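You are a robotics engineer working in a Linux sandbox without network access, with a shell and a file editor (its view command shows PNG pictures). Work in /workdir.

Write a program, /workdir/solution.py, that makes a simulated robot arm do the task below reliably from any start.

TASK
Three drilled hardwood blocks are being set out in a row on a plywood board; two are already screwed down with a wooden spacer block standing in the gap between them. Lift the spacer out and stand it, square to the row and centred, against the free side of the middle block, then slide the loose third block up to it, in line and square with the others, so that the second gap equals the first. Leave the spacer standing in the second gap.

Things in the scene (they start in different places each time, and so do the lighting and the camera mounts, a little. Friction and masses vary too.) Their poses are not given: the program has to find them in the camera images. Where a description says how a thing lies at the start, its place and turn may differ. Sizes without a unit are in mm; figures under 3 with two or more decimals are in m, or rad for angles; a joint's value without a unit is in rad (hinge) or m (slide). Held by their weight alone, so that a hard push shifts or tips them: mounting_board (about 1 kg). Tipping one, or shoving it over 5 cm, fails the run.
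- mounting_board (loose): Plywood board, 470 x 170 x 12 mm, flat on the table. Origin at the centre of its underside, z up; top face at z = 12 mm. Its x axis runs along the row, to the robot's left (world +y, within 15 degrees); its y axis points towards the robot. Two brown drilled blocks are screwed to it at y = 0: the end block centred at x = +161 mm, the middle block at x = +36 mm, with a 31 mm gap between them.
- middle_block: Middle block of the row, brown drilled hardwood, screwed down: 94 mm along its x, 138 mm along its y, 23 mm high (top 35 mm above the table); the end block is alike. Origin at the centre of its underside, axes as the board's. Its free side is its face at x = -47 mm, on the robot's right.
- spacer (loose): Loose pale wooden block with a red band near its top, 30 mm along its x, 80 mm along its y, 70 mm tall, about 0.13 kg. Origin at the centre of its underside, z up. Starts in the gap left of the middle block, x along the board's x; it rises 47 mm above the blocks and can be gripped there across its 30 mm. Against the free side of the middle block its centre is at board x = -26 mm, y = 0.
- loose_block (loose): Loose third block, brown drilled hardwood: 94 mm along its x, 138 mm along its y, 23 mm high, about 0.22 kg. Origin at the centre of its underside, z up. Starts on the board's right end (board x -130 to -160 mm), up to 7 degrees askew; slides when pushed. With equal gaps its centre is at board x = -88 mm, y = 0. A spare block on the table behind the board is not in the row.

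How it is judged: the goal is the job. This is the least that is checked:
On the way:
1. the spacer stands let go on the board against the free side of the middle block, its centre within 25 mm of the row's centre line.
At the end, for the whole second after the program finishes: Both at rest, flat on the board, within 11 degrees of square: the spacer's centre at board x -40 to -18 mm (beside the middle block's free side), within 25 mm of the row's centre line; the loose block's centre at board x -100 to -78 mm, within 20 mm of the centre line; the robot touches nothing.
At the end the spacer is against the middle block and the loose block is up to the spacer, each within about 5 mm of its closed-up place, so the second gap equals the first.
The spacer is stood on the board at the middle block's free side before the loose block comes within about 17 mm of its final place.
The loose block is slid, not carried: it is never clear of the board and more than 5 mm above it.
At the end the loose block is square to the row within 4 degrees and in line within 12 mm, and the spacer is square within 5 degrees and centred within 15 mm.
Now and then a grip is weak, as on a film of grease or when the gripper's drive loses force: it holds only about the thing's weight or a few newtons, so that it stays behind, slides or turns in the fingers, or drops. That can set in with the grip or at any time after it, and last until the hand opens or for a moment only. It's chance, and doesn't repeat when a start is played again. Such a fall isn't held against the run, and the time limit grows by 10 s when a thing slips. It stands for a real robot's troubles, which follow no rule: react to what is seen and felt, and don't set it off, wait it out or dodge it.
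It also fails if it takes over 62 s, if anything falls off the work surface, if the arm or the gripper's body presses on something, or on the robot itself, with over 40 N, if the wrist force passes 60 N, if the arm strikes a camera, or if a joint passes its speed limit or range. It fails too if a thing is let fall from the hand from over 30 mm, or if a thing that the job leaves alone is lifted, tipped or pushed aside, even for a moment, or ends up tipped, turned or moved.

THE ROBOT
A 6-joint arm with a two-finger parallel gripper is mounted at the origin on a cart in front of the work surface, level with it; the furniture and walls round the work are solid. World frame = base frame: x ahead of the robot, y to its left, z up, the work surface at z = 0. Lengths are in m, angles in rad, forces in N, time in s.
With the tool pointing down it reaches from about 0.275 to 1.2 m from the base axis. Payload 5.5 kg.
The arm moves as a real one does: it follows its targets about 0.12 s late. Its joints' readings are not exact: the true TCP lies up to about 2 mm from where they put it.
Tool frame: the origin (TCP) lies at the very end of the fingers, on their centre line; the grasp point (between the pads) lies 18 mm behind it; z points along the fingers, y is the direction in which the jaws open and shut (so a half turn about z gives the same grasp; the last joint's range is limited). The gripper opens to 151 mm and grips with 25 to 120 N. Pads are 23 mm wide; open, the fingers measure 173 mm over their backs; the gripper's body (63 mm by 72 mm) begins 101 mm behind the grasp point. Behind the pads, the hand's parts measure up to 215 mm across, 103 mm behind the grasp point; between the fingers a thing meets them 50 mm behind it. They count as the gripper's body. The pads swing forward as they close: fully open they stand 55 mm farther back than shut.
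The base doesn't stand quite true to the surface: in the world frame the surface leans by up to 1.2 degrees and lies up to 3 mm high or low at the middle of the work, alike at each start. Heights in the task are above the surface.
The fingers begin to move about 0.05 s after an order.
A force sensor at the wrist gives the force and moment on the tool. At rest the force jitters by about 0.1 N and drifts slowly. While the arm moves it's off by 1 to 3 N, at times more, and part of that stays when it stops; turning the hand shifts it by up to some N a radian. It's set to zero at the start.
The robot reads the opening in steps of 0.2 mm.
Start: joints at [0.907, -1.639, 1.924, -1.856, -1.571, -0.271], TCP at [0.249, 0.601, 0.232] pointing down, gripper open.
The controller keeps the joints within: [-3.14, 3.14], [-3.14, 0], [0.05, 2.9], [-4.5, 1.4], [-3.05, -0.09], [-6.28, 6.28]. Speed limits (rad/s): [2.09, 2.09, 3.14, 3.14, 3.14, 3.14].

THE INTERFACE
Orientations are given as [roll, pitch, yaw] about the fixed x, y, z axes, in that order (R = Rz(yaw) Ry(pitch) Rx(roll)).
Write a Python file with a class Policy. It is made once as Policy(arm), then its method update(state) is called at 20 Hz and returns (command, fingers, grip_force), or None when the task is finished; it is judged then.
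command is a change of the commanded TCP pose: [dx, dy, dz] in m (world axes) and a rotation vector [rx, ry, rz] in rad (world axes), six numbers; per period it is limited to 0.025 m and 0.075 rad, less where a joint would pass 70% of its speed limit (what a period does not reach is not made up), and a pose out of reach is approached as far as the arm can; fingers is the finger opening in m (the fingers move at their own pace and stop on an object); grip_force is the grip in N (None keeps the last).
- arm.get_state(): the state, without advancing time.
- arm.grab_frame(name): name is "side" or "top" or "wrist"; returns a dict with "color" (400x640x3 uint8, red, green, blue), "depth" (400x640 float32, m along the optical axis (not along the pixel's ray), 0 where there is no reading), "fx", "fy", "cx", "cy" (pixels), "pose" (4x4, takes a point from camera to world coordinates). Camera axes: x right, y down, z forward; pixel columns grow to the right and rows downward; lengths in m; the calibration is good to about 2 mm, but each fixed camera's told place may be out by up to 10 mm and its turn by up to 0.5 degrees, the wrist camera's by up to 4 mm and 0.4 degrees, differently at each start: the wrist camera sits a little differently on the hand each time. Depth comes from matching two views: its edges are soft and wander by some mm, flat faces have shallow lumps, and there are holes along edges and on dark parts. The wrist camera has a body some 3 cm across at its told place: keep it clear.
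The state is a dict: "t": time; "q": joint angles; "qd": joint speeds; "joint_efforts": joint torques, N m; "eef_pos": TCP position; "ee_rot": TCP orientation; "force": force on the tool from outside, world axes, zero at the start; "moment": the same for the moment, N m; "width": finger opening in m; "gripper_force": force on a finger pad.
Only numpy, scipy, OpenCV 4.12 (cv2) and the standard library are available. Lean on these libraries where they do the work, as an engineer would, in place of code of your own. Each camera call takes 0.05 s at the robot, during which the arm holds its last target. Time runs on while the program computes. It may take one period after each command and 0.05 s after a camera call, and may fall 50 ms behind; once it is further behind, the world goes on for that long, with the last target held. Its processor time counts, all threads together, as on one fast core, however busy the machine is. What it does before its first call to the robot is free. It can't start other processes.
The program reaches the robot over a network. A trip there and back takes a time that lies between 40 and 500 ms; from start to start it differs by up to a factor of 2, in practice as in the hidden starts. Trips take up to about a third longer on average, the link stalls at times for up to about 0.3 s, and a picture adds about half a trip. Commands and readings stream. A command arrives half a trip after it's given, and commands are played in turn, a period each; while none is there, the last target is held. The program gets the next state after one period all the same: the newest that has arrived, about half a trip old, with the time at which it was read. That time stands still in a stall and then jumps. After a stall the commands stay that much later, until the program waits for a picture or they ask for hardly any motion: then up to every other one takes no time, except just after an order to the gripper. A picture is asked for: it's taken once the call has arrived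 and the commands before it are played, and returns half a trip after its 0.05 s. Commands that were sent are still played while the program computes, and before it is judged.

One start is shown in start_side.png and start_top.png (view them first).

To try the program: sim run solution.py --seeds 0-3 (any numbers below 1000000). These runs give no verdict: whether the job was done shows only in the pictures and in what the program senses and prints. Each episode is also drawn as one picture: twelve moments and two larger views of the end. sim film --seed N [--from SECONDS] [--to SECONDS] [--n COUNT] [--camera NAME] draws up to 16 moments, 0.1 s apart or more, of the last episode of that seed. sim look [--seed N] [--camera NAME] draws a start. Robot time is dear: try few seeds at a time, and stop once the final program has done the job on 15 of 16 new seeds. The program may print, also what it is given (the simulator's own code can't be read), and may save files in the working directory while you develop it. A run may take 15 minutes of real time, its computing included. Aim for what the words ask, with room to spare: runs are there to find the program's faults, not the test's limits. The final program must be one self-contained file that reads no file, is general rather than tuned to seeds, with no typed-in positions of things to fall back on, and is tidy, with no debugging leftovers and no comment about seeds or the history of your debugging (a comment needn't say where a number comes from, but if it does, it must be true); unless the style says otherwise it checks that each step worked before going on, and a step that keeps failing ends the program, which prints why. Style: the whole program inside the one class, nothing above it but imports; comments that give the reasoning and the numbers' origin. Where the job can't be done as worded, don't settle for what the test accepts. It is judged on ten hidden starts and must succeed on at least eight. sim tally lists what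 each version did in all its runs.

View /workdir/start_side.png

View /workdir/start_top.png

```bash
cd /workdir; ls -la; sim --help; sim run --help; sim look --help; sim film --help; nproc; python3 -c "import matplotlib; print('mpl')"
```

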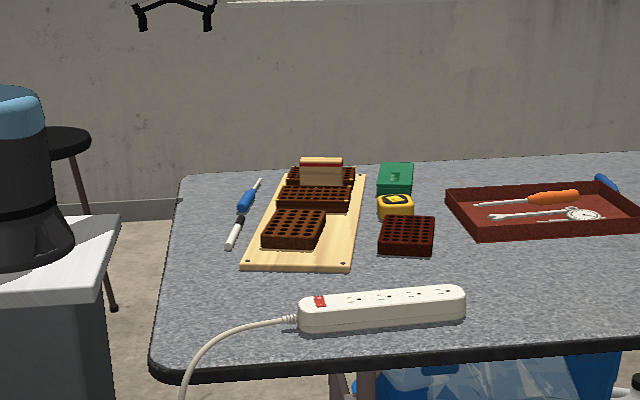

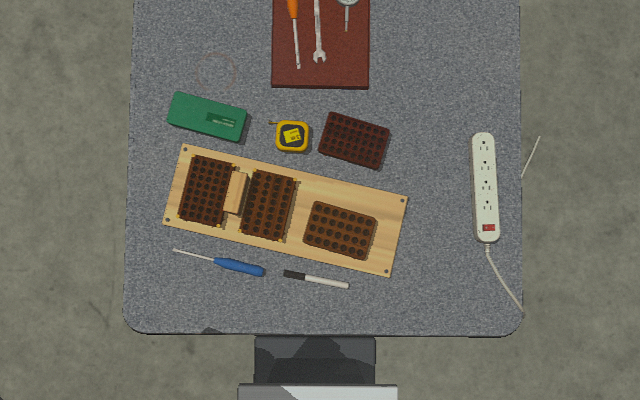

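```text
total 824
drwxr-xr-x  3 agent agent   4096 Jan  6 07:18 .
drwxr-xr-x 23 root  root    4096 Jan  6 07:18 ..
drwxr-xr-x  2 agent agent   4096 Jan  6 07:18 pics
-rw-r--r--  1 agent agent 374580 Jan  1  1970 start_side.png
-rw-r--r--  1 agent agent 454453 Jan  1  1970 start_top.png
usage: sim [-h] {run,look,film,tally} ...

positional arguments:
  {run,look,film,tally}

options:
  -h, --help            show this help message and exit
usage: sim run [-h] [--seeds SEEDS] [--film] program

positional arguments:
  program

options:
  -h, --help     show this help message and exit
  --seeds SEEDS
  --film
usage: sim look [-h] [--seed SEED] [--camera CAMERA]

options:
  -h, --help       show this help message and exit
  --seed SEED
  --camera CAMERA
usage: sim film [-h] [--seed SEED] [--from START] [--to STOP] [--n N]
                [--camera CAMERA]

options:
  -h, --help       show this help message and exit
  --seed SEED
  --from START
  --to STOP
  --n N
  --camera CAMERA
4
Traceback (most recent call last):
  File "<string>", line 1, in <module>
    import matplotlib; print('mpl')
    ^^^^^^^^^^^^^^^^^
ModuleNotFoundError: No module named 'matplotlib'
```

```bash
cd /workdir; for s in 0 1 2 3 4 5 6 7 8 9 10 11; do sim look --seed $s --camera top; done; ls pics; python3 -c "import cv2,scipy,numpy;print(cv2.__version__,scipy.__version__,numpy.__version__)"
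```

```text
picture: /workdir/pics/look_1.png
picture: /workdir/pics/look_2.png
picture: /workdir/pics/look_3.png
picture: /workdir/pics/look_4.png
picture: /workdir/pics/look_5.png
picture: /workdir/pics/look_6.png
picture: /workdir/pics/look_7.png
picture: /workdir/pics/look_8.png
picture: /workdir/pics/look_9.png
picture: /workdir/pics/look_10.png
picture: /workdir/pics/look_11.png
picture: /workdir/pics/look_12.png
look_1.png
look_10.png
look_11.png
look_12.png
look_2.png
look_3.png
look_4.png
look_5.png
look_6.png
look_7.png
look_8.png
look_9.png
4.12.0 1.16.1 2.3.5
```

```bash
cd /workdir; python3 -c "
import cv2,numpy as np
ims=[cv2.imread(f'pics/look_{i}.png') for i in range(1,13)]
print(ims[0].shape)
cv2.imwrite('m.png',np.vstack([np.hstack([i[:,80:560] for i in ims[k:k+4]]) for k in (0,4,8)]))"
```

View /workdir/m.png

```text
(400, 640, 3)
```

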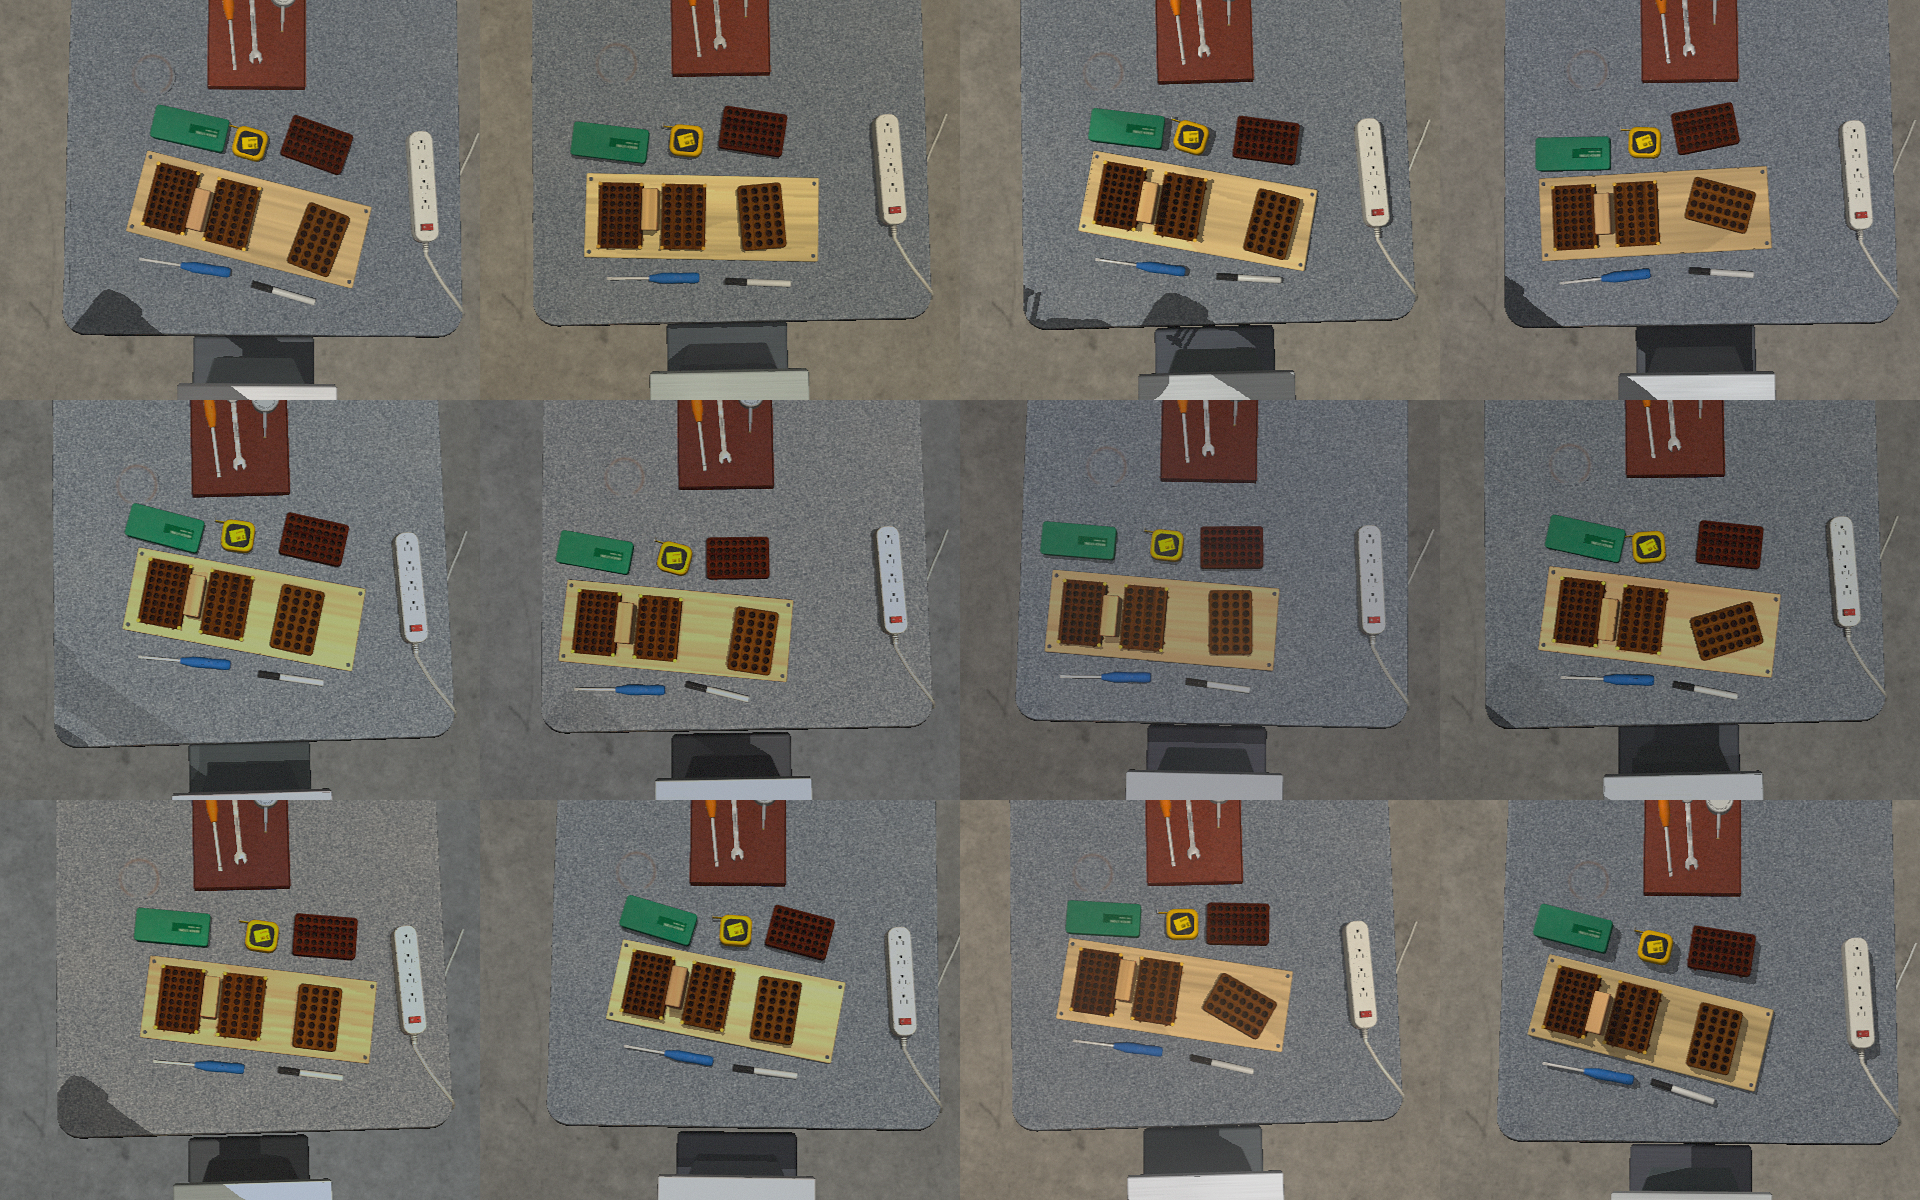

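```bash
cd /workdir; for s in $(seq 12 47); do sim look --seed $s --camera top >/dev/null; done; sim look --seed 0 --camera wrist; python3 -c "
import cv2,numpy as np
ims=[cv2.imread(f'pics/look_{i}.png')[90:330,100:480].copy() for i in range(13,49)]
for k,i in enumerate(ims): cv2.putText(i,str(k+12),(5,20),0,.7,(255,255,255),2)
cv2.imwrite('m.png',np.vstack([np.hstack(ims[k:k+6]) for k in range(0,36,6)]))"
```

View /workdir/m.png

View /workdir/pics/look_49.png

```text
picture: /workdir/pics/look_49.png
```

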